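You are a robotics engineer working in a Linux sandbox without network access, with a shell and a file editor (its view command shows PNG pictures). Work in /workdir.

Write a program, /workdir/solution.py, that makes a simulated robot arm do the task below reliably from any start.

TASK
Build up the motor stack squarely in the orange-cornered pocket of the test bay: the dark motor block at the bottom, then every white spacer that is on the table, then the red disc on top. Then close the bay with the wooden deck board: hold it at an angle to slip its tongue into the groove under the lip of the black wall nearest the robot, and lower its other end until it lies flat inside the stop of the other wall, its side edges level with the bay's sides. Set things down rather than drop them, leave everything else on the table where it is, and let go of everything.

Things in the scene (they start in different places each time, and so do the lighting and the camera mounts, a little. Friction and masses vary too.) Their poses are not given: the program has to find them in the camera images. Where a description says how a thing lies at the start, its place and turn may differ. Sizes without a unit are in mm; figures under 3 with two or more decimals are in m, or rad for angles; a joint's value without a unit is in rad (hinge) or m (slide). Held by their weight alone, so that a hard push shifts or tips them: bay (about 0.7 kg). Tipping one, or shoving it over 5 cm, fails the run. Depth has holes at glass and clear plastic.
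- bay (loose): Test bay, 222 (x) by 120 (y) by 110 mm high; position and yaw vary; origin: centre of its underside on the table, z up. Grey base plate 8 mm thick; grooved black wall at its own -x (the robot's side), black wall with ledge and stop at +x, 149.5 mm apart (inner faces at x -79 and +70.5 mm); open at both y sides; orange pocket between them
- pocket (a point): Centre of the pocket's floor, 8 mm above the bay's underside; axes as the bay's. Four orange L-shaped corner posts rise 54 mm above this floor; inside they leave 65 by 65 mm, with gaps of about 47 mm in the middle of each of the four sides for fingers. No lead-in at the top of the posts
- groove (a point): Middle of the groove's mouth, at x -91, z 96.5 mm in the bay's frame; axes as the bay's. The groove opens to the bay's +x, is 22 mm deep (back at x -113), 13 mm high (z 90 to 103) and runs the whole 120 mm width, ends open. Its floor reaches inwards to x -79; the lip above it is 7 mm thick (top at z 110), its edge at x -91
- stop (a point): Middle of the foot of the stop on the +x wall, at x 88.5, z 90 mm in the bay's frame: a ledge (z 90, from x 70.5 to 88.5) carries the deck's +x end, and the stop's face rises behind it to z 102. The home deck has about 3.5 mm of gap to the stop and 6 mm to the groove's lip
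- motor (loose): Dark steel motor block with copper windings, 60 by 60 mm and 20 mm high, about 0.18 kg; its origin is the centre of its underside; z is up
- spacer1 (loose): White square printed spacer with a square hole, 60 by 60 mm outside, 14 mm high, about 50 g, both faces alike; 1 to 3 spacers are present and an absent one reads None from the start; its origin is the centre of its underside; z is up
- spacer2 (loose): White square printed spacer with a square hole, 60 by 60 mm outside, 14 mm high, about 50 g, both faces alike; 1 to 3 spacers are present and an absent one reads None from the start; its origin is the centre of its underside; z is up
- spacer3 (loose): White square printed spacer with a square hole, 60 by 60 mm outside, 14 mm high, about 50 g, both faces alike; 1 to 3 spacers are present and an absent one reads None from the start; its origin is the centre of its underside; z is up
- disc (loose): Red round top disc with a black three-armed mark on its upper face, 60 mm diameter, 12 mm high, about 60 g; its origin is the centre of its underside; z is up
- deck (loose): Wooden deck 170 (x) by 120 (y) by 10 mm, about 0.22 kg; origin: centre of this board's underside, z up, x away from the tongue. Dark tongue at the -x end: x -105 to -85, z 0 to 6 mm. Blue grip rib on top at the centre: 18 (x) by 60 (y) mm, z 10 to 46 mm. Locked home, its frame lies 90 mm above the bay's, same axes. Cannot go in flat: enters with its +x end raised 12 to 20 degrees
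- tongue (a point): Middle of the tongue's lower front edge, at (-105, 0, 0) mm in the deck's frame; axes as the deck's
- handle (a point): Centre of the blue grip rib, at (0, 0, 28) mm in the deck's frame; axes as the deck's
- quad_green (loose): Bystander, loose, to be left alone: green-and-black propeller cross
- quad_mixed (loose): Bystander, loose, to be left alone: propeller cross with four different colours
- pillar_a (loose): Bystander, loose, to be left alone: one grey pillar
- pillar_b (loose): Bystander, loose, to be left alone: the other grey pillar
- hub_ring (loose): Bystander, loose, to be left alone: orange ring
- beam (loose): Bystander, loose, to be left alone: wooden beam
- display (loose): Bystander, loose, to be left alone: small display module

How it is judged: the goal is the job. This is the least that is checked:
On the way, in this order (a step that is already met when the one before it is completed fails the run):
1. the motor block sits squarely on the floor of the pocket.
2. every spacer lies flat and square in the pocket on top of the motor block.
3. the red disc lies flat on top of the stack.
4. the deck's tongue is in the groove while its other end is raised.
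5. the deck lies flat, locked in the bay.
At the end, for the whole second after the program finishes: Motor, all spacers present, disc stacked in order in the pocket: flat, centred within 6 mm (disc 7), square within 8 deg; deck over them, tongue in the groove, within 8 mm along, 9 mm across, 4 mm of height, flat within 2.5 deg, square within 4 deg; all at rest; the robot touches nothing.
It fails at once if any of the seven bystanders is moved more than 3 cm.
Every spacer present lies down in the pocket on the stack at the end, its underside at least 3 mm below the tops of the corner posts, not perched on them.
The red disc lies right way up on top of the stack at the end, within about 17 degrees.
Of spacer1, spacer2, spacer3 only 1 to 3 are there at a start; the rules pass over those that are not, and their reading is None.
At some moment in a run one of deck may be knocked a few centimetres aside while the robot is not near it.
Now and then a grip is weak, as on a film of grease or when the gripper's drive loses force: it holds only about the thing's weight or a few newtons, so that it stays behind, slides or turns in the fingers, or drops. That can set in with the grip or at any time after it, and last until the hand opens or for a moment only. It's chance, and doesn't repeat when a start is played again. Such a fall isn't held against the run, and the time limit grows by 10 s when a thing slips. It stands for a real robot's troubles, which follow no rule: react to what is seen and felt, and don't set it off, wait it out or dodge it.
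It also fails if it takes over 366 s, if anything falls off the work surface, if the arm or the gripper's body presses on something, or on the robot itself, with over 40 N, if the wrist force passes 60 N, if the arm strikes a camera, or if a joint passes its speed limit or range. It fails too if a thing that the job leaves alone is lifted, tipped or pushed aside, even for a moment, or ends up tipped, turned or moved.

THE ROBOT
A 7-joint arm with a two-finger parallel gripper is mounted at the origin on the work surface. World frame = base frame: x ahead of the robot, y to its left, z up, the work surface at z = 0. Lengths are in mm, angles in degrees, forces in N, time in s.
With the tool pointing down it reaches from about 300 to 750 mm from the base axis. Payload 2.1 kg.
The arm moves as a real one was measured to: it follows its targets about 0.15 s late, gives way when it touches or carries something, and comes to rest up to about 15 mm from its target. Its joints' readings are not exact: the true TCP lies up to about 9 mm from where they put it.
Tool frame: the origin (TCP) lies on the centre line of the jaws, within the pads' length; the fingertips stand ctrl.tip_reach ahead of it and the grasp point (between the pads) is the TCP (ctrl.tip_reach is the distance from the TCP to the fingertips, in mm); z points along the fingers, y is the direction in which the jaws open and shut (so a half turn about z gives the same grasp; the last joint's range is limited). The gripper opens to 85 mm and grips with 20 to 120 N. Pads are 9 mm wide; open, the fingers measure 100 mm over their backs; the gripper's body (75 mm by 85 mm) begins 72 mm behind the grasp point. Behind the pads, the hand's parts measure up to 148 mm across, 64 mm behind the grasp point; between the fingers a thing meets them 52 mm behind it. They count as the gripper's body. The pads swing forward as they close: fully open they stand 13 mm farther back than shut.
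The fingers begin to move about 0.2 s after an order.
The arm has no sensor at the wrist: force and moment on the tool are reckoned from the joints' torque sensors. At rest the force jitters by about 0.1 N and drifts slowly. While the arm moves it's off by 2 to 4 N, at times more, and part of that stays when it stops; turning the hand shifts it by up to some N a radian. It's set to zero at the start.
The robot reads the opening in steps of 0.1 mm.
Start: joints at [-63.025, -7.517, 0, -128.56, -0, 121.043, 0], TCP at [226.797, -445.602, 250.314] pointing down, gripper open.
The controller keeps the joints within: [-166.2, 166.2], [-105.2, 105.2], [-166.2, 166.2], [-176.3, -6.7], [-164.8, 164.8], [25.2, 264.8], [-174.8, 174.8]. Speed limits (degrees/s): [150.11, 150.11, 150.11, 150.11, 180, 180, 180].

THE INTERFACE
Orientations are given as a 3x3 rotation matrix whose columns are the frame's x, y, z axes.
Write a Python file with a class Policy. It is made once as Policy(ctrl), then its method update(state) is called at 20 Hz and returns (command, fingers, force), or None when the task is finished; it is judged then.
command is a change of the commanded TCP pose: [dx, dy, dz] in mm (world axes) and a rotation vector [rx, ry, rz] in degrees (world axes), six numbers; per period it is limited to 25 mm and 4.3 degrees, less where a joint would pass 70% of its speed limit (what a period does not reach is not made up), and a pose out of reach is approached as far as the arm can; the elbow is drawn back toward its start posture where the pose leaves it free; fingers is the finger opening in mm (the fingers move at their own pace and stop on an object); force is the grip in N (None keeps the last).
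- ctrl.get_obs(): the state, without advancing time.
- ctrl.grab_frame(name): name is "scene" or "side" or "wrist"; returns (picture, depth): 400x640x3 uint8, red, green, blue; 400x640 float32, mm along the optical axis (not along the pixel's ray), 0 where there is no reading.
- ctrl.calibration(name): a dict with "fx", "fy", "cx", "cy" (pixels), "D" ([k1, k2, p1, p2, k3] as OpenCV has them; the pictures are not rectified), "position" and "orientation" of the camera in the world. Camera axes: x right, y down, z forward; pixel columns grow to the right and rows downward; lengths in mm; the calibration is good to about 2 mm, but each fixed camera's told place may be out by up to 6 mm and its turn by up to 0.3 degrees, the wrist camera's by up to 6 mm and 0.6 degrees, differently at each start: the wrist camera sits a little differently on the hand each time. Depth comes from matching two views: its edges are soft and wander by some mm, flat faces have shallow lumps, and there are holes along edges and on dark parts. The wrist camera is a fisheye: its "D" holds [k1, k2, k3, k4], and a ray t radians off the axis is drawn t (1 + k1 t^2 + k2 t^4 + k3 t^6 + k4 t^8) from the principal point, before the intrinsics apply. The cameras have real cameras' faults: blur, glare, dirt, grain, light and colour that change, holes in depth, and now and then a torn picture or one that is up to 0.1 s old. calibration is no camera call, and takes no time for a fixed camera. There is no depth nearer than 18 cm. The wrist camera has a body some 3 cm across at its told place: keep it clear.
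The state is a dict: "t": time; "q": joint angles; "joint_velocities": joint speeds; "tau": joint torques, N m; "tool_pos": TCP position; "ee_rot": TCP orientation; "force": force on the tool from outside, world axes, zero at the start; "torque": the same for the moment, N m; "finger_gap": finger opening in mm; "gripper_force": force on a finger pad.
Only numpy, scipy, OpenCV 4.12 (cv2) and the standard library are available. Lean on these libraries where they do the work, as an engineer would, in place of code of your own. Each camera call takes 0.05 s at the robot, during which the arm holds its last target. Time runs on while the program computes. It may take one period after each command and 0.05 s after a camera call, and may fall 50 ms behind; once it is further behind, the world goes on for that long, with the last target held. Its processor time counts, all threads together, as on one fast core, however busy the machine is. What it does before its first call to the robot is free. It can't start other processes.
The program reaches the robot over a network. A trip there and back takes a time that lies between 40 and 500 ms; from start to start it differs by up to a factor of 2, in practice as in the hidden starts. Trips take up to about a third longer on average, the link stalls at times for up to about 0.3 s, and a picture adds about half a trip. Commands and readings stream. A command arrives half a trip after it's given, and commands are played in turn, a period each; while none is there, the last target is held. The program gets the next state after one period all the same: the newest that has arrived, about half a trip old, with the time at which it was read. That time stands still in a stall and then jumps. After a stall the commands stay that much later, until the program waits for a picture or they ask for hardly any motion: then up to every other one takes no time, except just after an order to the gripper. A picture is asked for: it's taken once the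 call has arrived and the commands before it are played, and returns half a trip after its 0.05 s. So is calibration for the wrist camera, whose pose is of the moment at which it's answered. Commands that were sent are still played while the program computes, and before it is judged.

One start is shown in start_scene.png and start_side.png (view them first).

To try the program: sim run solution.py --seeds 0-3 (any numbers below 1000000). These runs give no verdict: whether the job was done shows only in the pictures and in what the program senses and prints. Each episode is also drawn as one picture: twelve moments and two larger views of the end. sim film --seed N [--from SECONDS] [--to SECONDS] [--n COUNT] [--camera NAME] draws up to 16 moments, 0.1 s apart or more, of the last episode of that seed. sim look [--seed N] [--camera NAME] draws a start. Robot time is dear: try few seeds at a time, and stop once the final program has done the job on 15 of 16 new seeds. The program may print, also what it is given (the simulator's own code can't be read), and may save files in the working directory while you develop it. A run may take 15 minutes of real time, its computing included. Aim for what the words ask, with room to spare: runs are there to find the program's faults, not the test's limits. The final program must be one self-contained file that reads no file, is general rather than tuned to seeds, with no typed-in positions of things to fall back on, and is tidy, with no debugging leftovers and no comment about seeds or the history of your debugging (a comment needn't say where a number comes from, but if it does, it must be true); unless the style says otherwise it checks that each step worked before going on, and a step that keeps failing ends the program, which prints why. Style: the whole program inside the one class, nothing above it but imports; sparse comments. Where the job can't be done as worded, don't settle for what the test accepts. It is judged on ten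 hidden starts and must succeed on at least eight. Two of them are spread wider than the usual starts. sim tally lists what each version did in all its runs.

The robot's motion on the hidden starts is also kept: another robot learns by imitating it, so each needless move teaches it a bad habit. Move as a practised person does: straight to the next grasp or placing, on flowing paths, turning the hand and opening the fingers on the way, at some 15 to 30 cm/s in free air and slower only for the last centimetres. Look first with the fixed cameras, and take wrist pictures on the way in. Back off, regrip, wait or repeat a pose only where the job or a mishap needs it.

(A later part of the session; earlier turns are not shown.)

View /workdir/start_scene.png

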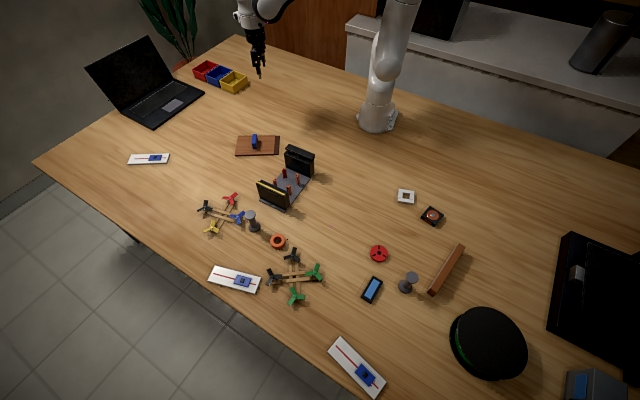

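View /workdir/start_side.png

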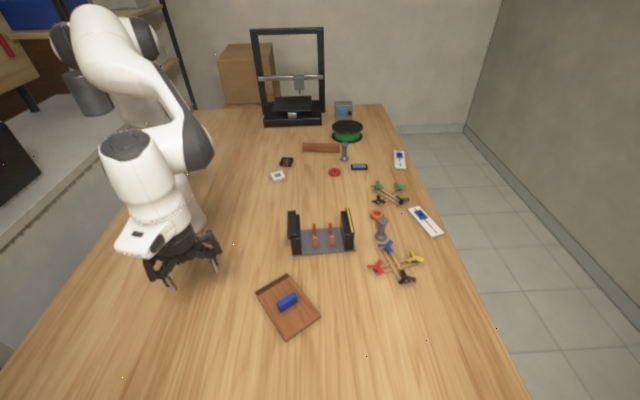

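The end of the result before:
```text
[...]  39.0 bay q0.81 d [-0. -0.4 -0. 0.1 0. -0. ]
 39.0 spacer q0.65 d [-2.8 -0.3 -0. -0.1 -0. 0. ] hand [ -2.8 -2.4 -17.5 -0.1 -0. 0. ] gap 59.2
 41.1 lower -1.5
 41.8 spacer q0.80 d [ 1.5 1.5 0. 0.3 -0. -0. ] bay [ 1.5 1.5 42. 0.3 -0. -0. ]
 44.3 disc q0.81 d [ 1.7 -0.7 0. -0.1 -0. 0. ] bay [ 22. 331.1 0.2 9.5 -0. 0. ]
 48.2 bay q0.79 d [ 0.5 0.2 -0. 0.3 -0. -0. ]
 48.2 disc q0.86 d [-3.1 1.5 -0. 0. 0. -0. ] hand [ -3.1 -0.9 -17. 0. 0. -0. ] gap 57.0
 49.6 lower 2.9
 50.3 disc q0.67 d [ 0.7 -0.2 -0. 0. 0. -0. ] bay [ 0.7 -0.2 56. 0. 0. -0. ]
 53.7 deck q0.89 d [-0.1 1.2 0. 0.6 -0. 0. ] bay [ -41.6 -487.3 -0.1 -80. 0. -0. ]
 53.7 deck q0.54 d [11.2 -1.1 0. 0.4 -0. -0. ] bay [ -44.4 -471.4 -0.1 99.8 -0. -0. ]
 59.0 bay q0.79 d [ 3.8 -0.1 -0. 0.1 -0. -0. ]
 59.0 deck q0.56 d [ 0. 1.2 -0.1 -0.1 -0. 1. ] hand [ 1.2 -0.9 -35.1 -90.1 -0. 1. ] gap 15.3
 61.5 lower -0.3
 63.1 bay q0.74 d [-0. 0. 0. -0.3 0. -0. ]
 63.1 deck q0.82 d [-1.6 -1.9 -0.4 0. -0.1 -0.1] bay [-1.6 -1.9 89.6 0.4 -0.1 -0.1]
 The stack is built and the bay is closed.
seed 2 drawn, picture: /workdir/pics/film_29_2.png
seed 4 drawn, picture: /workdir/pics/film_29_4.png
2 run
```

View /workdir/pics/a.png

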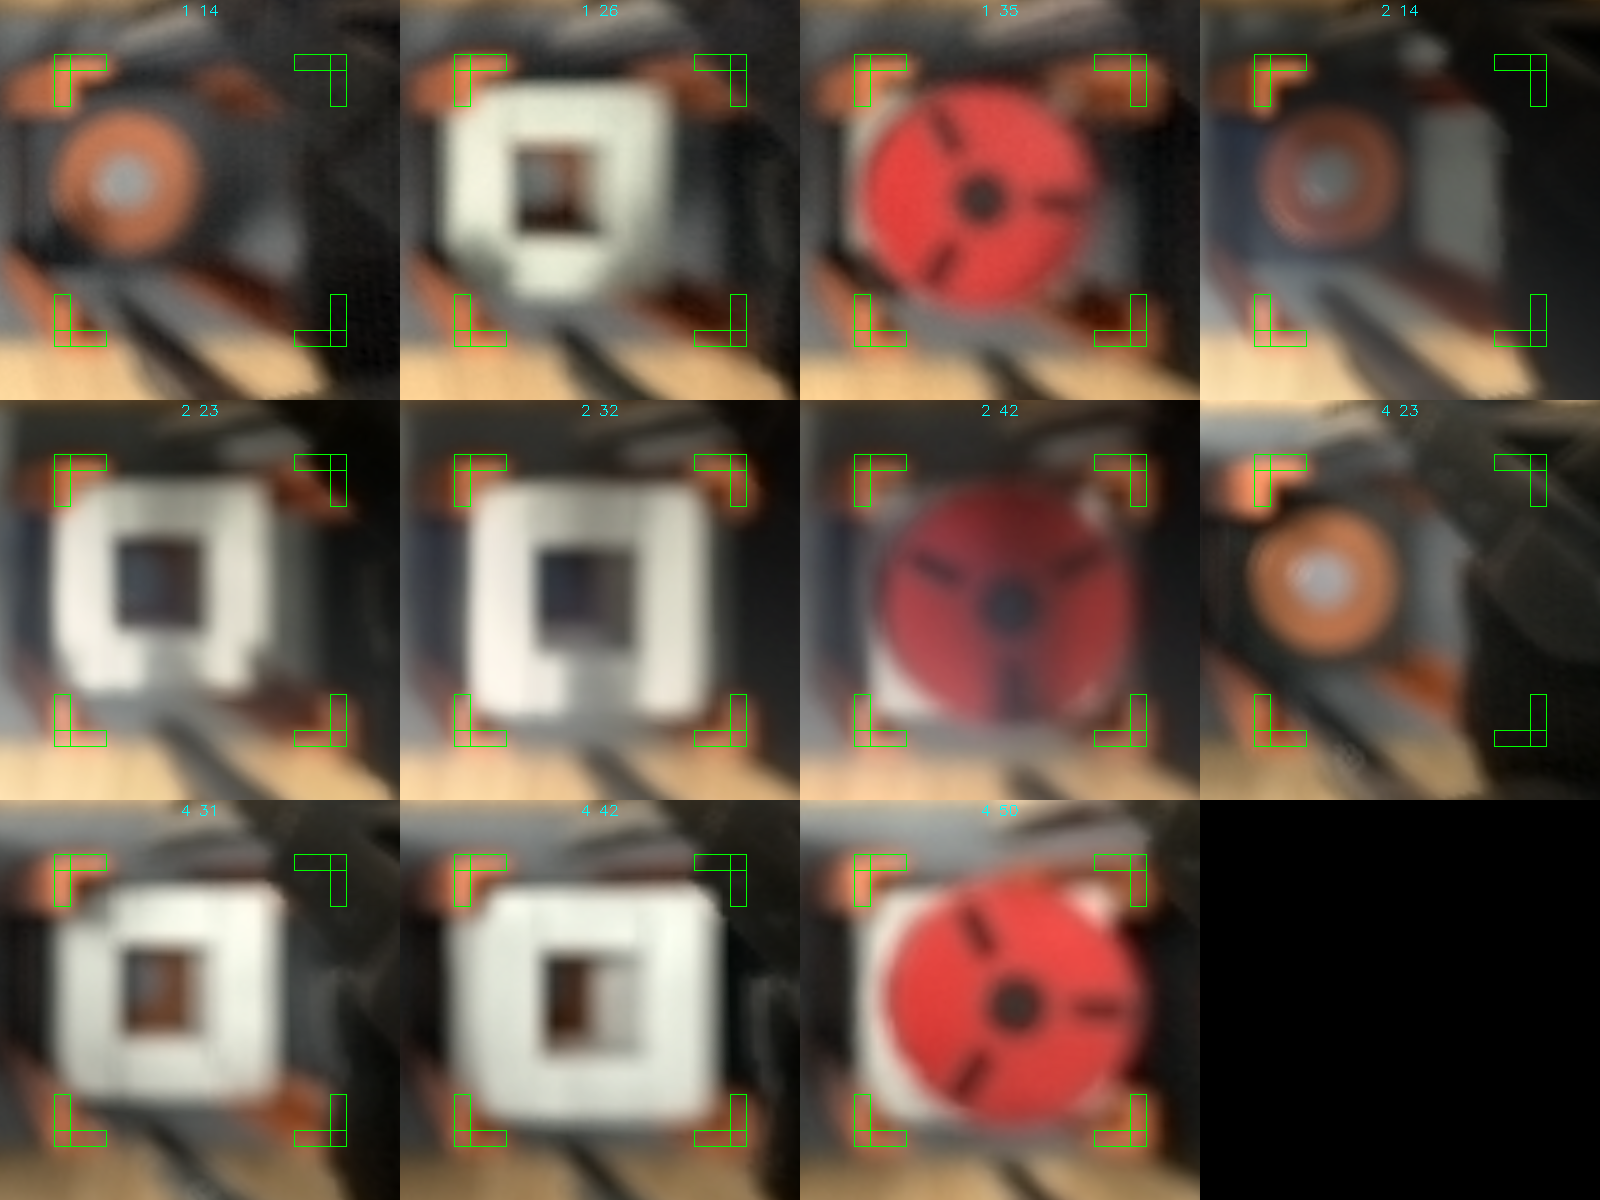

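```bash
cd /workdir; python3 -c "
import pickle,cv2,numpy as np
o=[]
for s in (7,4):
  im=cv2.resize(pickle.load(open(f'data/s{s}.pkl','rb'))['wrist'][0][0][210:310,230:490,::-1],None,fx=7,fy=7,interpolation=cv2.INTER_CUBIC);im=((im/255)**.7*255).astype('u1')
  for u in range(230,490,10):
    cv2.putText(im,str(u),((u-230)*7-8,12),0,.4,(0,0,255))
    for v in range(220,310,10):cv2.circle(im,((u-230)*7+3,(v-210)*7+3),2,(0,255,0),-1);cv2.putText(im,str(v),(8,(v-210)*7+7),0,.4,(0,0,255))
  o.append(im[:560])
cv2.imwrite('pics/c.png',np.vstack(o))"; python3 show.py 2 43 60
```

View /workdir/pics/c.png

View /workdir/pics/a.png

View /workdir/pics/b.png

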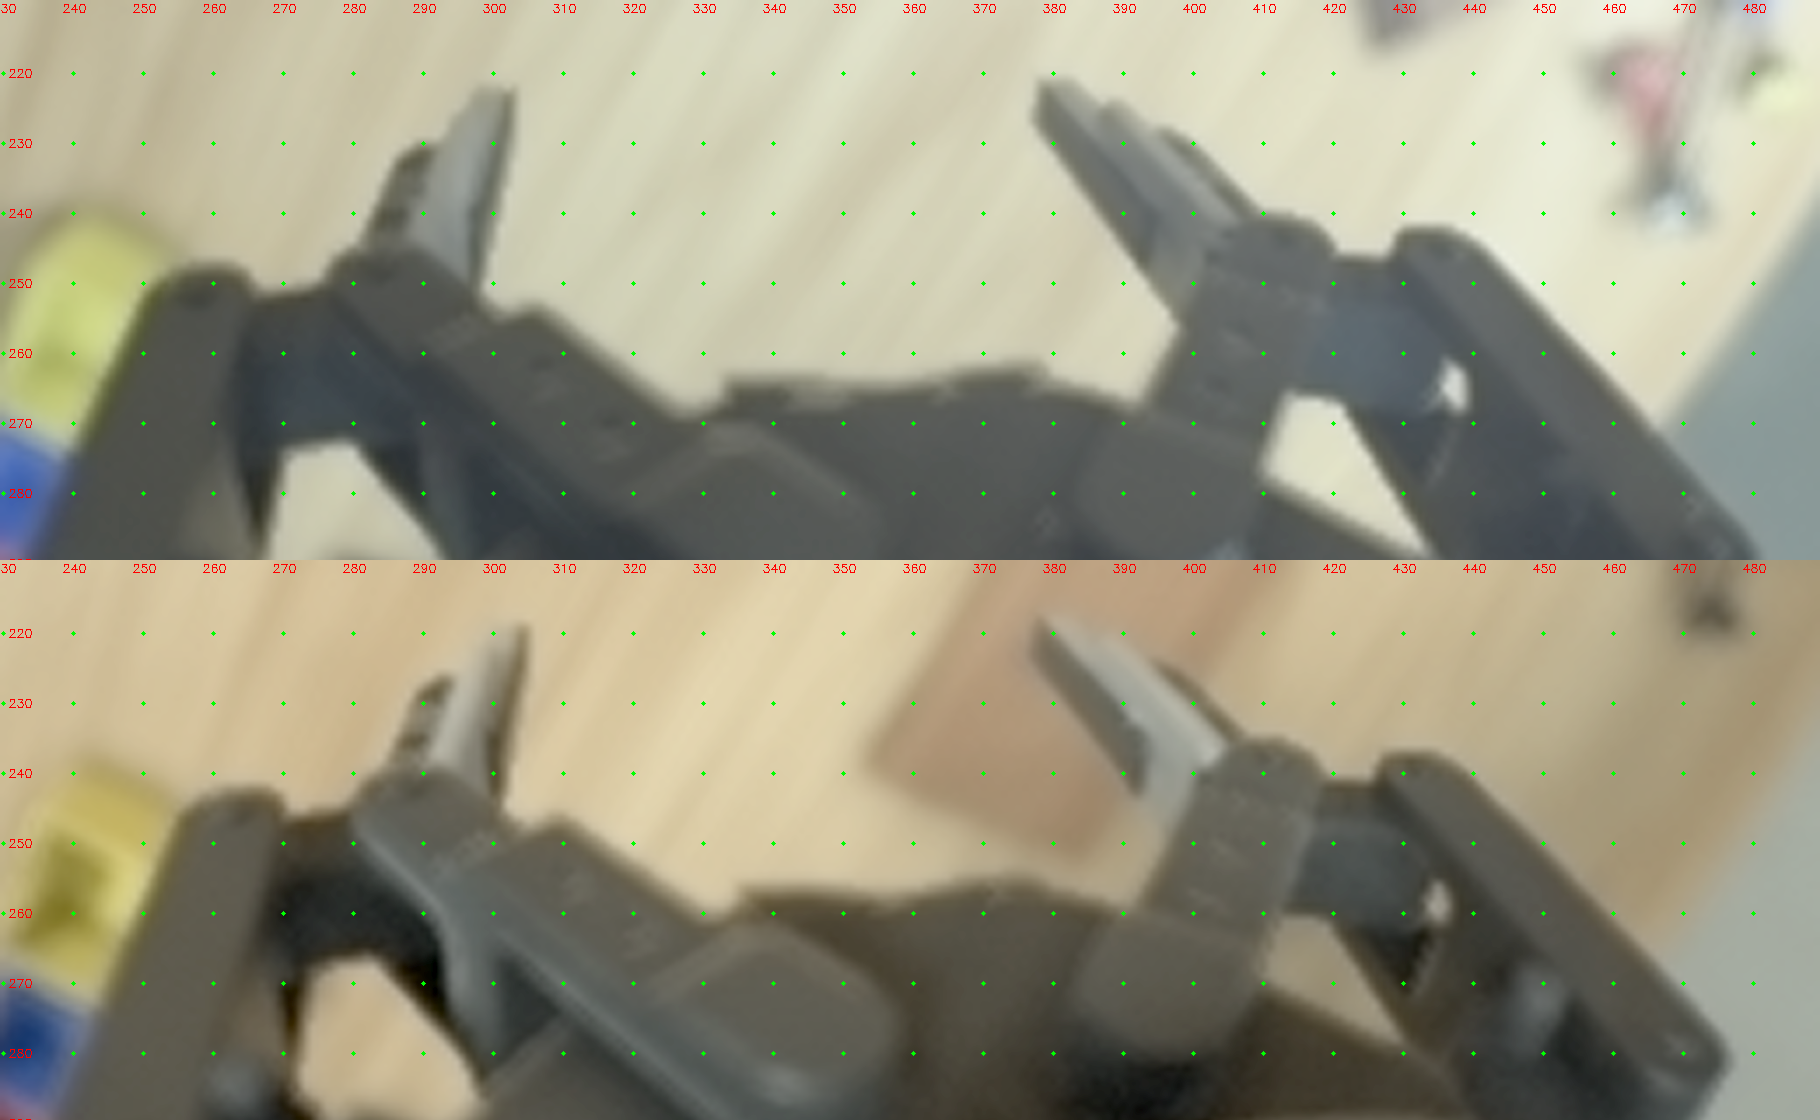

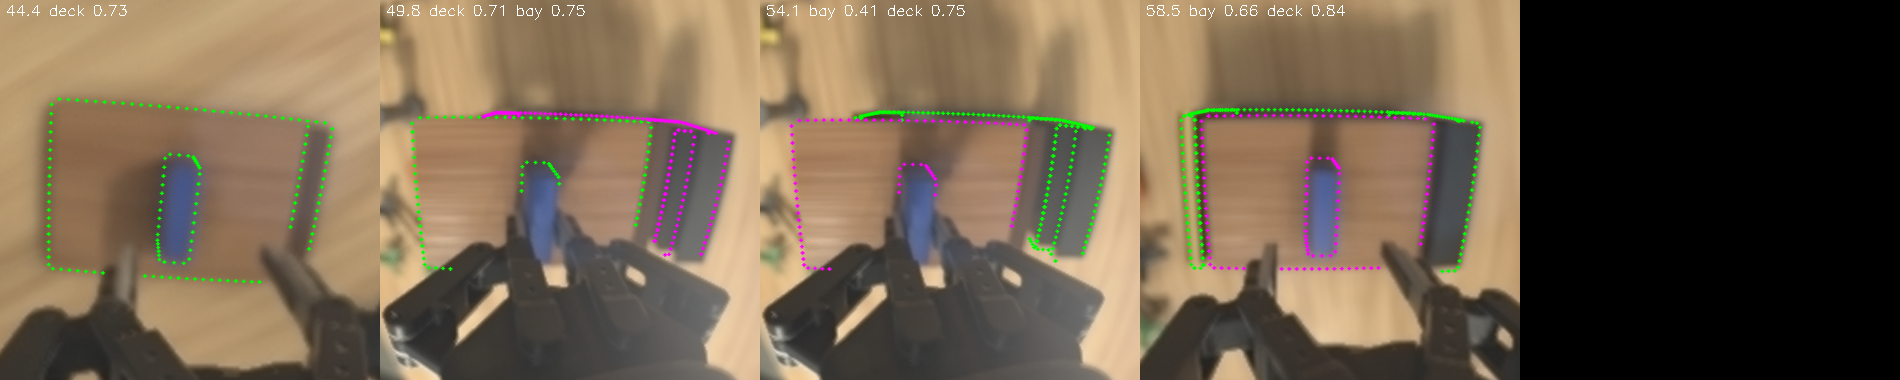

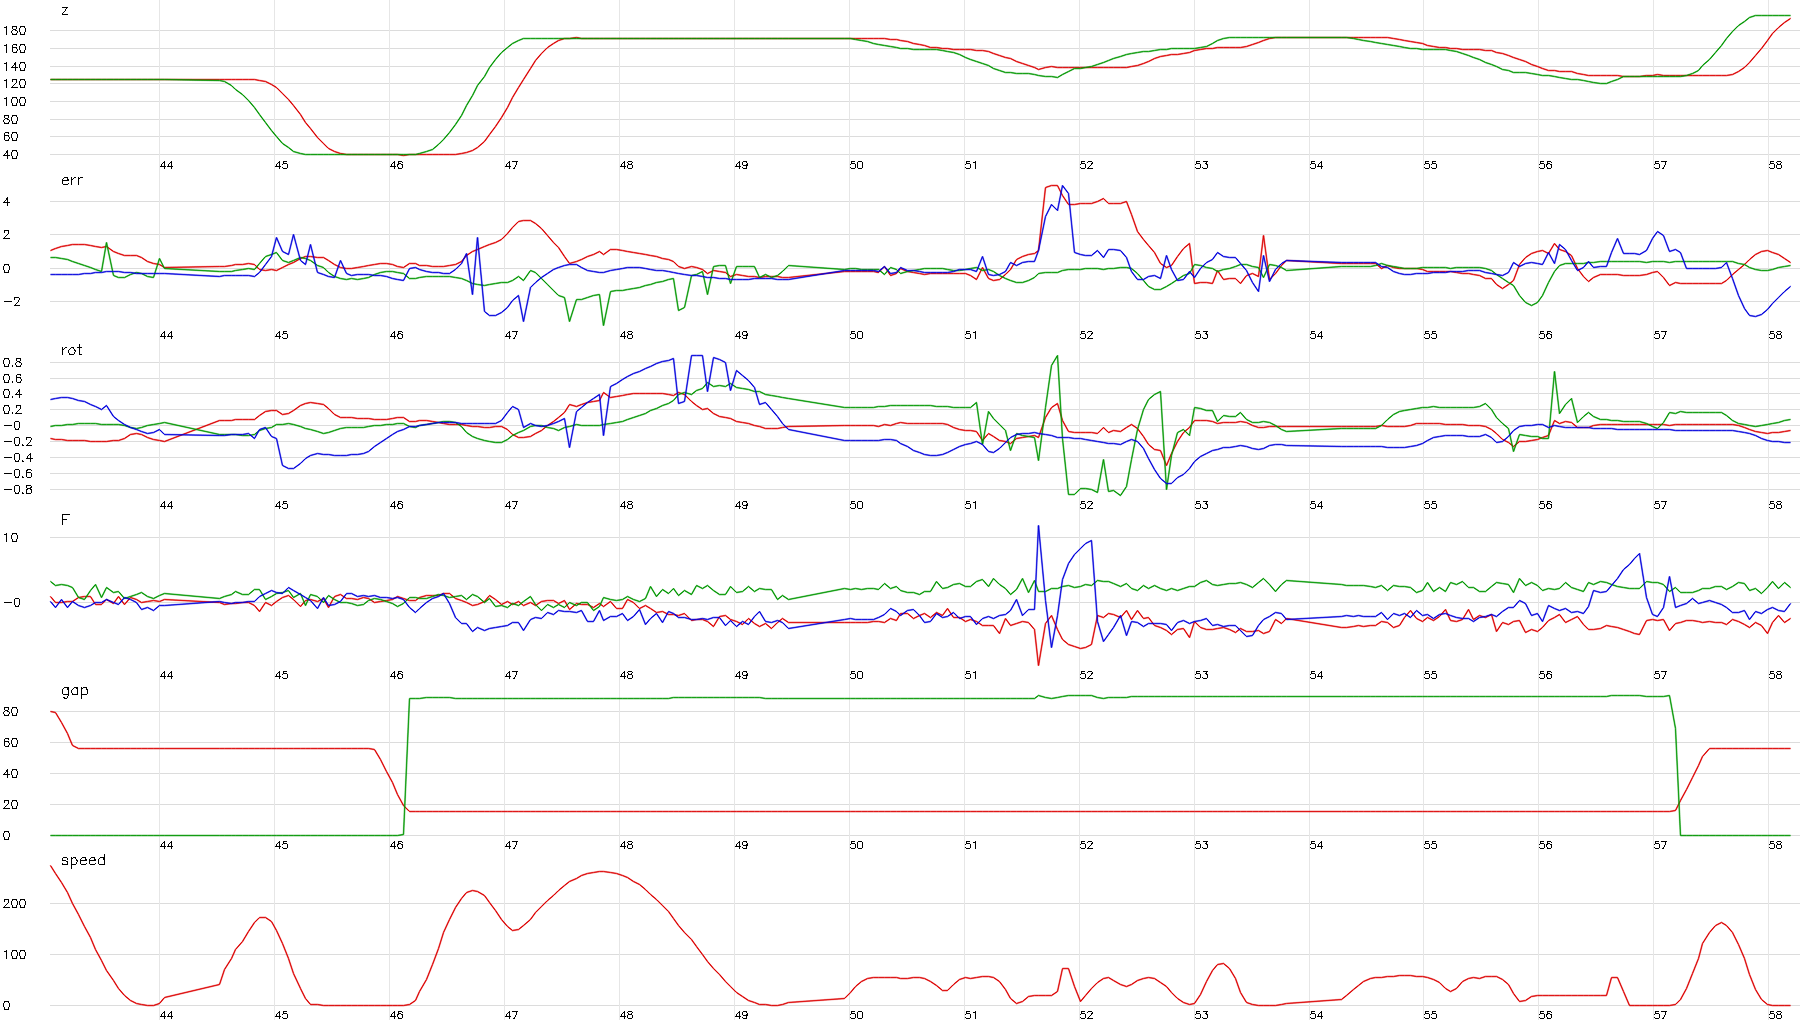

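```bash
cd /workdir; python3 - <<'E'
from ed import edit
edit('solution.py','''        things, eye, solids = [(kind, T), *others], view.T[:3, 3], self.shapes[kind]
''','''        if kind == "gripper":
            return self.gripper_outline()
        things, eye, solids = [(kind, T), *others], view.T[:3, 3], self.shapes[kind]
''','''    def fit(''','''    def gripper_outline(self):
        starts, ends = np.split(np.repeat(self.GRIPPER_EDGES, 6, axis=0), 2, axis=1)
        points = starts + (ends - starts) * np.tile(np.linspace(0, 1, 6), len(self.GRIPPER_EDGES))[:, None]
        outward = np.cross(ends - starts, points - self.mount[:3, 3])
        outward /= np.linalg.norm(outward, axis=1, keepdims=True)
        return points, points + outward, np.tile((-0.8, -0.55, -0.2), (len(points), 1)), np.ones(len(points))

    def fit(''')
E
cat > t7.py <<'E'
import pickle,numpy as np,cv2
from solution import *
from dbg import *
np.set_printoptions(precision=1,suppress=True,linewidth=200)
P=Policy(None);inv=np.linalg.inv;six=lambda T:np.r_[T[:3,3],Rotation.from_matrix(T[:3,:3]).as_euler('ZYX',degrees=True)]
V=[]
for s in range(16):
    d=pickle.load(open(f'data/s{s}.pkl','rb'));c=d['wrist_cal'];P.state=d['st'];P.mount=inv(P.hand())@P.frame(c['orientation'],c['position'])
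    v=P.make_view(*d['wrist'][0],c,P.hand()@P.mount,P.hand()[:3,3]);v.T=P.mount;V.append(v)
K=np.array([[c['fx'],0,c['cx']],[0,c['fy'],c['cy']],[0,0,1]])
seg=[((243,266),(250,253),0,-14),((256,248),(263,247),0,-14),((267,252),(275,250.5),0,-8),((281,245),(288,244.3),0,-18),((298,247),(302.5,227),1,42.7),((310,255.5),(323,266),0,-19),((336,263.5),(358,264),2,-74),((364,262.7),(375,261.5),2,-74),((393.5,265),(397,258.5),0,-19),((393,249),(380,232),1,-42.7),((410,240),(416,240.7),0,-18),((421,246),(427,246),0,-8),((430,242),(437,242),0,-14),((444,247),(461,264),0,-14)]
E=[]
for a,b,ax,val in seg:
    r=np.c_[cv2.fisheye.undistortPoints(np.array([[a],[b]],float),K,c['D'])[:,0],[1,1]]@P.mount[:3,:3].T;e=P.mount[:3,3];E.append((e+r*((val-e[ax])/r[:,ax:ax+1])).ravel())
g={};exec(open('solution.py').read().replace("        return np.average((np","        self.dbg=(miss,strength,x[6])\n        return np.average((np"),g);P.__class__=g['Policy']
E=np.array(E)
for it in range(6):
    P.GRIPPER_EDGES=E;R=[];M=[]
    for v in V:
        q,T=P.fit(v,'gripper',np.eye(4),(3,3,3,.3,.3,.3),searches=(8,5,3,2,1.5));R.append(np.r_[six(T),q*10,P.dbg[2]]);M.append(P.dbg[0]-P.dbg[2]*0)
    R=np.array(R);m=np.median(M,0).reshape(-1,6);p,o,_,_=P.gripper_outline();d=((o-p)*np.linalg.norm(p-e,axis=1,keepdims=True)/160).reshape(-1,6,3)
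    ln=np.polyfit(np.linspace(0,1,6),m.T,1);E=E+np.c_[d[:,0]*ln[1][:,None],d[:,5]*(ln[0]+ln[1])[:,None]]
    E=P.apply(P.pose(*R[:,:6].mean(0)),E.reshape(-1,3)).reshape(-1,6)
print(R);print(R.std(0));print(E.round(1).tolist());np.save('data/E.npy',E)
f=lambda v,T,a:next(P.match(v,'deck',T[:3,3],24,P.heading(T)+np.arange(-10,11,5)+a,5))[0]
class C:
    def calibration(s,n):return d[n+'_cal']
    def grab_frame(s,n):return d[n][0]
P.ctrl=C()
for s in range(16):
    d=pickle.load(open(f'data/s{s}.pkl','rb'));W=P.fixed_views();T=P.locate(W,'deck')[0];print([round(f(v,T,0)-f(v,T,180),2) for v in W],end='')
for s in (1,2,4):
    v,k,T=[x for x in loadr(s)[1] if x[1]=='deck'][0][:3];print('\nwrist',f(v,T,0),f(v,T,180))
E
python3 t7.py
```

```text
[[ 2.2 -2.1 -1.2 -0.1 -0.1 -0.1  9.5  0.2]
 [ 1.4  3.6 -0.2 -0.1 -0.  -0.   9.3 -0.1]
 [ 3.5 -0.7  1.4  0.2  0.   0.1  9.6  0.1]
 [-1.2 -0.4 -1.6 -0.1  0.  -0.1  9.5 -0.1]
 [-2.2 -0.2  5.2 -0.3  0.  -0.1  9.5  0.1]
 [-4.8 -1.4  3.3  0.2  0.   0.1  9.9  0.1]
 [-0.7 -2.  -3.3 -0.1  0.  -0.1  9.4 -0. ]
 [-0.9  1.5 -0.7 -0.2  0.  -0.   9.8 -0.1]
 [ 0.6  1.9 -0.6  0.3  0.   0.2  9.5  0. ]
 [-0.9 -2.3 -0.9  0.  -0.1  0.   9.8  0.2]
 [ 2.6  3.4  3.6 -0.2 -0.  -0.1 10.  -0.2]
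 [ 3.6 -1.5  2.4  0.2 -0.   0.1  9.4  0.1]
 [-2.6  0.1 -2.8  0.1  0.1 -0.   9.  -0.1]
 [-0.7 -2.8 -1.9  0.1 -0.   0.1  9.8  0.2]
 [ 1.7 -1.6 -0.3  0.  -0.1 -0.1  9.5 -0.1]
 [-1.6  4.8 -2.8  0.1  0.1  0.   9.2 -0.4]]
[2.3 2.3 2.4 0.2 0.  0.1 0.2 0.2]
[[-13.4, 71.3, -82.4, -13.8, 72.9, -68.6], [-13.8, 70.6, -61.9, -13.2, 65.7, -60.4], [-7.9, 64.5, -57.7, -7.8, 58.8, -55.3], [-17.2, 51.3, -62.6, -16.9, 46.3, -61.5], [-9.3, 43.5, -51.4, -10.4, 43.8, -19.0], [-18.4, 30.2, -74.5, -18.6, 22.2, -83.9], [-10.7, 14.0, -73.0, -9.3, -0.5, -73.3], [-10.2, -4.4, -73.3, -10.7, -11.9, -73.1], [-18.1, -18.0, -86.4, -18.1, -22.7, -80.8], [6.0, -43.9, -37.9, 6.4, -44.5, -2.1], [-17.2, -44.2, -59.6, -16.8, -48.6, -61.5], [-7.4, -60.5, -54.9, -6.8, -66.1, -56.3], [-12.9, -65.0, -59.4, -12.7, -71.6, -60.8], [-12.7, -72.5, -68.8, -12.2, -70.1, -90.8]]
[0.07, 0.05][0.11, 0.06][0.09, 0.03][0.12, 0.14][0.07, 0.03][0.11, 0.14][-0.09, -0.11][0.09, 0.11][-0.04, -0.09][0.15, 0.13][0.08, 0.02][0.03, 0.06][0.17, 0.1][0.13, 0.08][-0.1, -0.1][0.14, 0.12]
wrist 0.8391608595848083 0.7508891224861145

wrist 0.8382857441902161 0.791481077671051

wrist 0.8743610978126526 0.7349757552146912
```

```bash
cd /workdir; python3 -c "
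from dbg import *
from solution import *
np.set_printoptions(precision=1,suppress=True,linewidth=220)
for s in (2,4):
  L,F=loadr(s);g=np.array([l[0]['gripper_force'] for l in L])
  for k in np.flatnonzero((g[1:]>5)&(g[:-1]<=5))[:3]:
    print(s,'z',np.array([l[0]['tool_pos'][2]-L[k-2][1][2,3] for l in L[k-2:k+12]]),'F',np.array([l[0]['force'][2] for l in L[k-2:k+12]]).round().astype(int))
  print([round(Policy.difference(f[0].hand,np.linalg.inv(f[0].fix)@f[0].hand)[2].item(),1) for f in F if f[1]!='bay'])
  print([round(f[0].hand[2,3].item()) for f in F if f[1]!='bay'])
  P=Policy(None)
  for v,k,T,oth,q,t,g in F:
    if k=='bay':print(P.difference(P.fit(v,k,T,(5,5,9,3,.1,.1),oth,(3,2,1.5))[1],T)[:3],end='')
  print()
"
```

```text
2 z [-0.2 -0.4 -0.5 -0.4  1.6  1.9  1.3  0.5  0.2  0.2  0.2  0.3  0.3  0.9] F [ 1  1  1 38 -1 -1 -3 -3 -1  0  0 -1 -3 -3]
2 z [-0.4 -0.4 -0.4 -0.3  1.5  1.5  0.8  0.4  0.4  0.4  0.4  0.4  0.5  0.8] F [ 0  0  0 24  1  0 -1 -1  0  0  0  0 -1 -2]
2 z [-0.1 -0.1 -0.1  0.   2.1  2.4  2.3  2.2  2.1  2.1  2.1  2.   1.8  1.7] F [-1 -1 -1 29  0  0  1  0  0  0  0  0 -1 -1]
[-2.6, -4.2, -3.8, -4.9, -4.4, -4.0, -3.9, -4.3, -4.0, -5.3, -4.3, -4.1, -5.0, -5.0, -5.0, -4.9, -4.8]
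[82, 100, 26, 77, 103, 45, 79, 103, 60, 76, 102, 73, 119, 119, 166, 168, 192]
[-0.2  1.3 -3.7][-0.3  1.7 -4.1][-0.2  1.9 -3.7][-0.2  1.6 -3. ][ 2.9 -1.8  6.4][-1.7  0.2 -1.1][ 0.3 -2.5  4.5]
4 z [-0.4 -0.6 -0.9 -1.   1.   2.   1.4  0.9  0.9  0.9  1.   1.2  1.6  2.8] F [ 0  0  0  9 -4 -2 -3  1  1  1 -1 -3 -4 -4]
4 z [0.2 0.2 0.2 0.3 2.4 2.8 2.5 2.1 2.1 2.1 2.1 2.3 2.5 3.9] F [ 2  2  1 31  0 -1 -1  3  3  3  4  0 -1 -2]
4 z [-0.6 -0.6  0.4  2.3  3.   2.3  2.3  2.3  2.2  1.8  1.9  2.1  2.7  5.2] F [ 0  0  7  5  0  7  7  6  0  1  0 -1 -2 -1]
[1.0, 0.5, 0.4, 0.4, 0.4, 0.7, 1.2, 0.4, 0.6, -0.7, 0.4, 0.6, -0.9, 0.4, 0.6, -0.3, -0.3, -0.4, 0.1]
[84, 106, 105, 105, 109, 32, 84, 103, 48, 81, 103, 58, 80, 102, 76, 124, 124, 165, 193]
[-0.2  0.9 -2.6][-0.1  0.4 -1.2][-0.1  0.3 -0.9][-0.1  0.4 -1. ][-0.2  0.4 -2. ][-0.2  0.7 -2.4][-0.4  0.9 -3. ][-1.2  0.7 -2.3][ 0.2 -2.3  4.5]
```

```bash
cd /workdir; python3 - <<'E'
import numpy as np,textwrap
from ed import edit
E=np.load('data/E.npy')+np.tile([0,.6,0],2)
rows=[str(tuple(r)) for r in E.round(1).tolist()]
txt="".join("        "+", ".join(rows[i:i+2])+",\n" for i in range(0,14,2))
s=open('solution.py').read()
def cut(a,b,new):
    global s
    i=s.index(a);j=s.index(b,i);s=s[:i]+new+s[j:]
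cut('            "bay": [box(','            "finger"','''            "bay": bay(black),
            # From above, the walls' sides mirror their surroundings, so only their tops give sure edges.
            "bay from above": bay((0.55, 0.6, 0.7), False),
''')
cut('        return {\n            "motor": [box','            "motor": [box','''
        def bay(*look):
            walls = (-119, -79, 8, 90), (-119, -113, 90, 103), (-119, -91, 103, 110), (70.5, 98.5, 8, 90), (88.5, 98.5, 90, 102)
            tops = ((-113, -79, 90, (0.05, 0.06, 0.1)), (-119, -91, 110, (0.25, 0.3, 0.42)),
                    (70.5, 88.5, 90, black), (88.5, 98.5, 102, (1.1, 1.25, 0.7)))
            return [box(-119, 103, -60, 60, 0, 8, (0.4, 0.5, 0.8)), *posts,
                    *(box(x0, x1, -60, 60, z0, z1, *look) for x0, x1, z0, z1 in walls),
                    *(box(x0, x1, -60, 60, z, z + 0.1, colour) for x0, x1, z, colour in tops)]

        return {
''')
cut("        turns = np.arange(-36","        if seen < 0.45","""        turns = np.arange(-36, 37, 6)
        yaws = {"deck": np.r_[turns, turns + 180], "disc": [0]}.get(kind, turns)
        seen, T = self.spot(view, kind, T, 80 if kind == "deck" else 36, yaws)
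""")
cut("        self.free = np.zeros(6)\n        yield\n","    def grasp(",'''        self.free = np.zeros(6)
        yield from self.squeeze(self.WIDTH[kind])
        gripped = abs(self.state["finger_gap"] - self.WIDTH[kind] + 3) < 6
        if gripped and self.state["gripper_force"] < 0.3 * self.grip:
            print(f"The grip on the {kind} feels weak; gripping again.")
            yield from self.release(opening)
            yield from self.squeeze(self.WIDTH[kind])
        self.free = np.ones(6)
        if not gripped:
            raise self.Mishap(f"the fingers did not close on the {kind}")
        if kind != "deck":
            T = T @ self.pose(yaw=self.heading(np.linalg.inv(T) @ hand))
        hand[2, 3] = (view.fix @ self.hand())[2, 3]
        self.carried, self.load, self.held = kind, self.WEIGHT[kind], np.linalg.inv(hand) @ T

''')
cut("    def work_fingers(","    # After a mishap",'''    def squeeze(self, width):
        """Close the fingers, slowly where they meet the thing, and wait until they stand."""
        for over in (9, 5, 2.5, 1, -0.5, -2, -4):
            self.opening = width + over
            yield
        self.opening, last = 0.0, self.state
        for _ in range(40):
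            yield
            if self.state["t"] > last["t"] + 0.08:
                if self.state["finger_gap"] < width + 1 and last["finger_gap"] - self.state["finger_gap"] < 0.3:
                    return
                last = self.state

''')
open('solution.py','w').write(s)
edit('solution.py',"    # Arm model for","    # Straight pieces of the open gripper's outline in the tool frame, measured from wrist pictures.\n    GRIPPER_EDGES = [\n"+txt+"    ]\n\n    # Arm model for",
'''        self.lens = self.ctrl.calibration("wrist")
        self.mount = np.linalg.inv(self.hand()) @ self.frame(self.lens["orientation"], self.lens["position"])
''','''        self.calibrate_wrist()
''','''    def survey(self):''','''    def calibrate_wrist(self):
        """Correct the wrist camera's told place by where it sees the gripper."""
        self.lens, hand = self.ctrl.calibration("wrist"), self.hand()
        self.mount = np.linalg.inv(hand) @ self.frame(self.lens["orientation"], self.lens["position"])
        for _ in range(3):
            view = self.make_view(*self.ctrl.grab_frame("wrist"), self.lens, hand @ self.mount, hand[:3, 3])
            view.T = self.mount
            seen, offset = self.fit(view, "gripper", np.eye(4), (3, 3, 3, 0.3, 0.3, 0.3), searches=(8, 5, 3, 2, 1.5))
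            if seen > 0.65:
                self.mount = np.linalg.inv(offset) @ self.mount
                return

    def survey(self):''',
"self.carried, self.held, self.jaw_offset = None, None, 0.0","self.carried, self.held = None, None","y=-self.jaw_offset, ","","        self.jaw_offset = np.clip(self.held[1, 3], -7, 7)\n","",
'''self.fit(view, "bay", self.bay, (10, 10, 0.3, 5, 0.1, 0.1), [*view.gripper, *self.stacked(), *others],
                             (10, 5, 3, 2, 1.5))''','''self.fit(view, "bay from above", self.bay, (10, 10, 0.3, 5, 0.1, 0.1),
                             [*view.gripper, *self.stacked(), *others], (10, 5, 3, 2, 1.5))''',
'''        return self.fit(view, kind, frame @ T,''','''        if kind == "deck":
            T = self.tongue_end([local], T)
        return self.fit(view, kind, frame @ T,''',
'''    def match(''','''    def tongue_end(self, views, T):
        """The deck's pose or its half turn, whichever puts the dark tongue at the right end."""
        def score(T):
            yaws = self.heading(T) + np.arange(-8, 9, 4)
            return sum(next(self.match(view, "deck", T[:3, 3], 24, yaws, 4))[0] for view in views)

        return max(T, T @ self.pose(yaw=180), key=score)

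    def match(''',
'''        points = np.vstack([view.points for''','''        self.loose["deck"] = [self.tongue_end(views, *self.loose["deck"])]
        points = np.vstack([view.points for''',
"(-105, 1.5, 7), (-105.5, 2, 0)","(-107.5, 1.5, 6), (-108, 2, 0)","(-105.5, 0, 0)","(-106, 0, 0)",
"if short < 4:","if short < (3.5 if 0 < mouth < 12 else 6):","if abs(short - mouth) < 6:","if mouth > 12 and abs(short - mouth) < 6:",
"((0, 0), (0, 0), (2, 0), (-2, 0), (0, 2), (0, -2))","((0, 0), (0, 0), (1.8, 0), (-1.8, 0))",
'''limit, lined_up = 18 + 5 * max(left - 3, 0), 1.0
''','''limit = 18 + 5 * max(left - 3, 0)
''','''                lined_up = self.ease((start[2] - self.goal[2]) / max(start[2] - seat[2] - mouth - 3, 5))
''','''            lined_up = self.ease((start[2] - self.goal[2]) / max(start[2] - seat[2] - max(mouth or 0, 0) - 6, 2))
''',"self.pose(z=self.POST_TOP + 24)","self.pose(z=max(self.POST_TOP, seat[2, 3]) + 24)")
E
python3 -c "
from dbg import *
from solution import *
np.set_printoptions(precision=2,suppress=True,linewidth=220)
P=Policy(None);o=[]
for s in (1,2,4):
  L,F=loadr(s)
  for v,k,T,oth,q,t,g in F:
    if k=='bay':
      q2,T2=P.fit(v,'bay from above',g,(10,10,.3,5,.1,.1),oth,(10,5,3,2,1.5));print(s,round(t),round(q,2),round(q2,2),P.difference(T2,T)[[0,1,5]],P.fit(v,'bay from above',T2,(10,10,9,5,.1,.1),oth)[1][2,3].round(1))
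      if 'deck' in dict(oth):o.append(overlay(P,v,[('bay from above',T2)],oth))
sheet(o,'pics/a.png')
for l in L[::2]:
  if 17.8<l[0]['t']<18.7:print(l[0]['force'],l[0]['torque'])
"
```

View /workdir/pics/a.png

```text
1 10 0.87 0.74 [-0.02  0.01  0.  ] -2.3
1 23 0.79 0.64 [-0.   -0.06  0.02] -2.7
1 32 0.86 0.75 [-0.03  0.13  0.17] -2.1
1 43 0.75 0.66 [ 0.39 -2.06 -0.09] 3.9
1 48 0.68 0.56 [1.51 1.38 0.41] -3.0
2 10 0.69 0.61 [0.03 0.02 0.01] -4.6
2 20 0.72 0.58 [ 0.3   1.1  -0.03] -4.7
2 29 0.73 0.57 [ 0.05  0.   -0.05] -4.3
2 39 0.73 0.58 [0.09 0.27 0.05] -4.3
2 50 0.75 0.61 [-0.03 -0.6   0.15] 11.0
2 54 0.41 0.44 [-0.82 -1.53 -0.4 ] 3.7
2 59 0.66 0.43 [ 1.51  0.05 -0.19] 4.3
4 10 0.79 0.65 [0.02 0.19 0.01] -3.7
4 14 0.76 0.66 [0.04 0.06 0.03] -2.8
4 17 0.77 0.66 [ 0.06  0.02 -0.05] -3.3
4 20 0.8 0.66 [0.05 0.05 0.01] -2.8
4 29 0.87 0.68 [ 0.02  0.41 -0.06] -3.1
4 39 0.81 0.62 [ 0.14  0.76 -0.08] -3.6
4 48 0.79 0.7 [-0.02  0.35 -0.17] -3.9
4 59 0.79 0.62 [-0.03 -0.82 -0.19] -0.5
4 63 0.74 0.45 [ 1.58  0.07 -0.02] -9.2
[ 3.79 -0.73 -0.4 ] [-0.1  -0.45  0.14]
[ 3.54 -0.92 -1.45] [-0.13 -0.45  0.17]
[ 3.74 -2.04 -0.5 ] [-0.32 -0.37  0.2 ]
[ 3.81 -1.41  3.34] [-0.12 -0.55  0.18]
[ 3.11 -2.12  4.03] [-0.2  -0.38  0.23]
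[ 4.54 -2.49  5.73] [-0.22 -0.72  0.27]
[ 2.48 -1.76  9.15] [-0.15 -0.35  0.21]
[ 3.68 -2.19  5.54] [-0.28 -0.67  0.22]
[ 3.8  -1.43 -2.17] [-0.18 -0.52  0.18]
```

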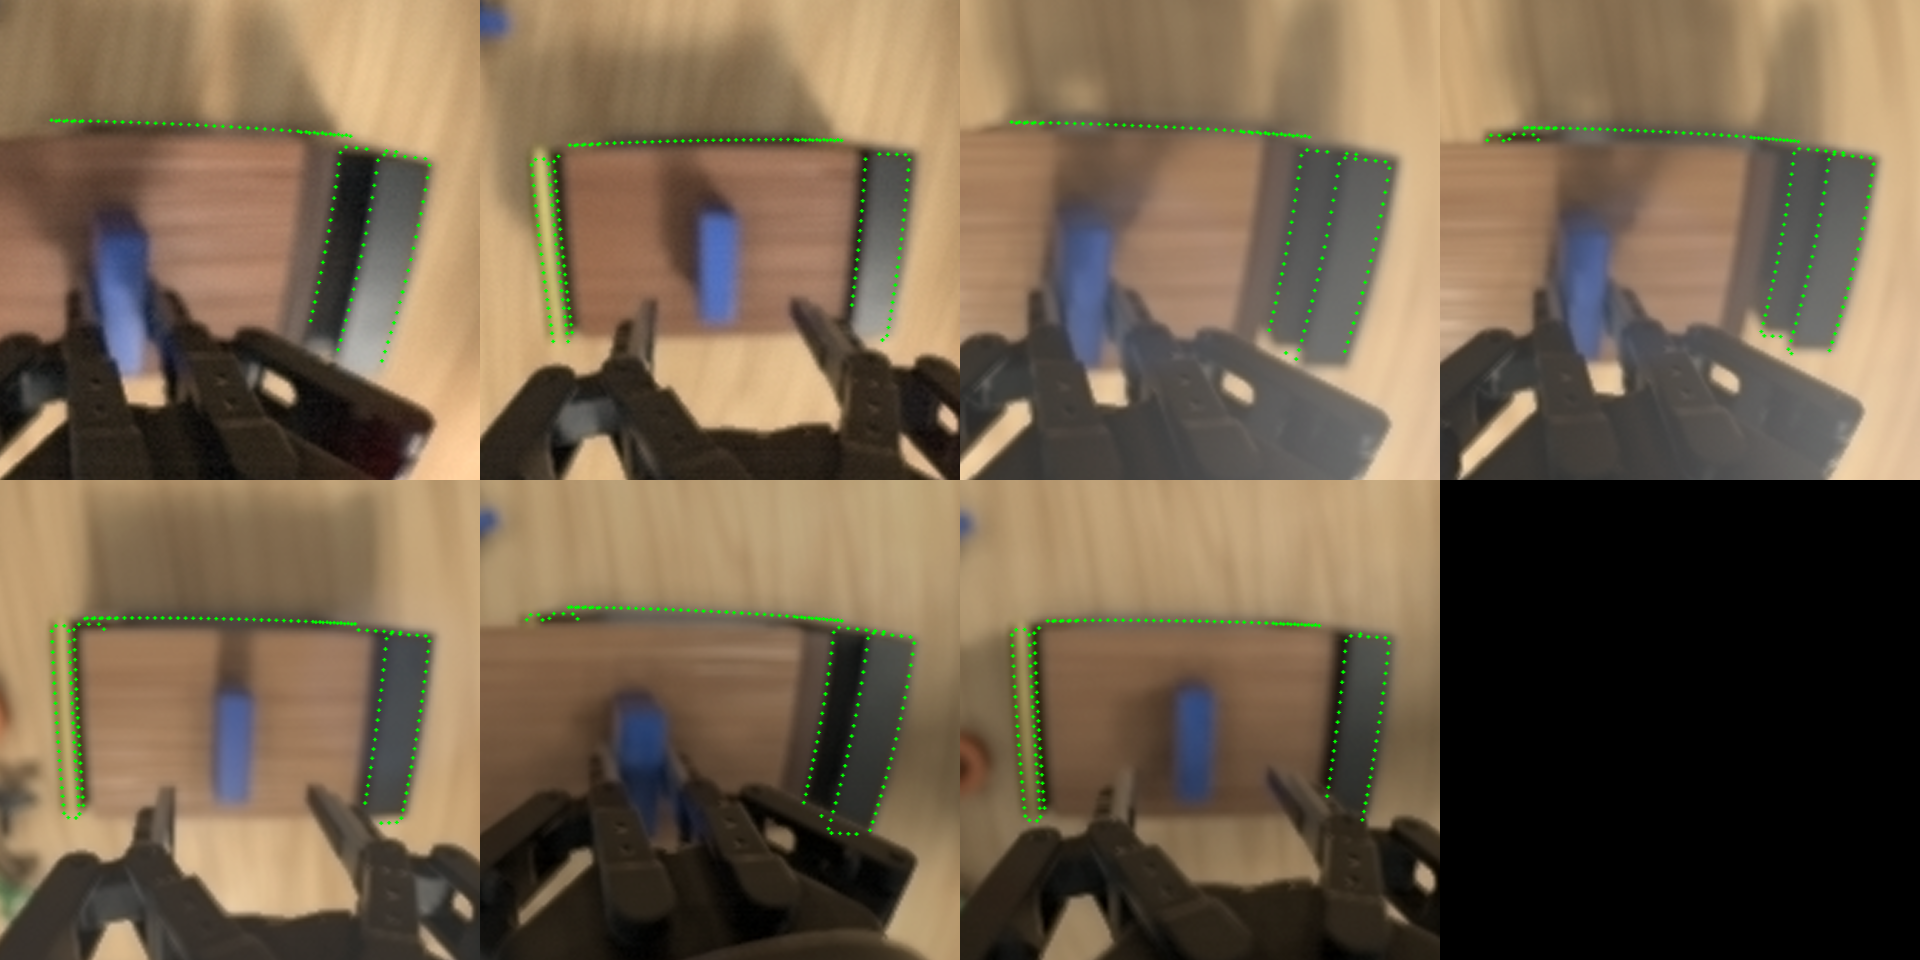

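```bash
cd /workdir; cat > t8.py <<'E'
import sys
from dbg import *
from solution import *
np.set_printoptions(precision=1,suppress=True,linewidth=220)
src=open('solution.py').read().replace("        return np.average((np","        self.dbg=x[6]\n        return np.average((np")
D={s:loadr(s)[1] for s in sys.argv[1:]};inv=np.linalg.inv
for name,kind,rep in (('old','bay',[]),('old nobase','bay',[("(0.4, 0.5, 0.8))","(0.4, 0.5, 0.8),False)")]),('top nobase','bay from above',[("(0.4, 0.5, 0.8))","(0.4, 0.5, 0.8),False)")])):
  s_=src
  for a,b in rep:s_=s_.replace(a,b)
  g={};exec(s_,g);P=g['Policy'](None);P.shapes['posts']=P.shapes['bay'][1:9];P.shapes['rest']=P.shapes['bay'][:1]+P.shapes['bay'][9:];print(name)
  for s,F in D.items():
    print(' ',s,end=' ')
    for v,k,T,oth,q,t,g in F:
      if k[:3]=='bay':
        q2,B=P.fit(v,kind,g,(10,10,.3,5,.1,.1),oth,(10,5,3,2,1.5));b=P.dbg
        if 'deck' in dict(oth):print('D',np.r_[P.difference(B,B0)[[0,1,5]],b,q2*10],end='')
        else:B0=B
      elif k!='deck' and v.hand[2,3]<90 and np.linalg.norm((v.hand-dict(oth)['bay'])[:2,3])<20:
        _,R=P.fit(v,'posts',B,(3,3,.1,.1,.1,.1),v.gripper+[('rest',B),(k,T)],(3,2,1.5));print(np.r_[(inv(B)@R)[:2,3],b,q2*10],end='')
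    print()
E
python3 t8.py 1 2 4
```

```text
old
  1 [ 1.2  1.6 -0.7  8.6][ 0.3  0.7 -0.8  7.7][ 1.   1.6 -0.7  8.6]D [ 2.5  8.6  0.1 -1.2  7.6]D [ 2.6  9.8  0.3 -1.4  6.8]
  2 [-0.5  2.3 -0.8  7. ][-0.7  1.5 -0.7  7.4][ 0.3  1.4 -0.7  7.3][ 0.9  1.8 -0.8  7.2]D [ 2.8  8.8  0.2 -3.   7.5]D [ 0.2  9.6  0.8 -1.9  4.4]D [-0.8  6.5  0.5 -1.1  6.6]
  4 [-0.3  1.9 -0.4  8. ][ 0.5  0.8 -0.6  8.5][ 2.1  0.9 -0.7  8.1][ 1.1  0.5 -0.7  8. ]D [ 3.8 -0.5  0.2 -0.6  7.9]D [ 3.8 -0.4 -0.3 -1.2  7.5]
old nobase
  1 [ 1.   1.1 -0.6  8.7][ 0.3 -0.1 -0.7  8.6][ 0.7  1.4 -0.7  8.7]D [ 2.7  6.9 -0.1 -1.2  8.5]D [ 2.4 10.4  0.5 -1.4  6.8]
  2 [-0.5  2.  -0.7  6.5][-0.8 -0.1 -0.7  7.6][ 0.2  1.3 -0.7  7.6][ 1.   1.8 -0.7  7.3]D [ 2.7  8.2 -0.1 -3.   7.7]D [-0.6  9.6  1.  -1.6  4.8]D [-0.9  6.3  0.5 -1.1  7.1]
  4 [-0.3  1.6 -0.3  8.5][ 0.5  0.5 -0.6  8.7][ 2.1  0.3 -0.7  8.6][ 1.1  0.8 -0.7  7.8]D [ 3.9 -0.1  0.2 -0.6  8.1]D [ 4.   0.3 -0.2 -1.2  7.1]
top nobase
  1 [ 1.   1.1 -0.7  7.4][ 0.4 -0.3 -0.8  6.3][ 1.   1.2 -0.7  7.4]D [ 2.9  6.1 -0.2 -1.2  7. ]D [ 4.4  9.7  0.7 -2.3  5.5]
  2 [-0.6  0.7 -0.7  5.9][-0.8 -0.2 -0.7  5.9][ 0.3  0.1 -0.7  5.7][ 0.9  1.5 -0.8  5.7]D [-1.6  4.8 -0.4 -1.   4.4]D [-1.6  7.   0.1 -1.2  4.5]D [ 0.5  6.1  0.2 -1.8  4.5]
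  4 [-0.3  1.6 -0.4  7.1][ 0.6  0.3 -0.7  6.2][ 2.1 -0.  -0.8  6. ][ 1.3 -0.7 -0.7  5.9]D [ 3.7 -2.6  0.1 -0.6  6.3]D [ 5.2 -1.9 -0.  -1.9  4.3]
```

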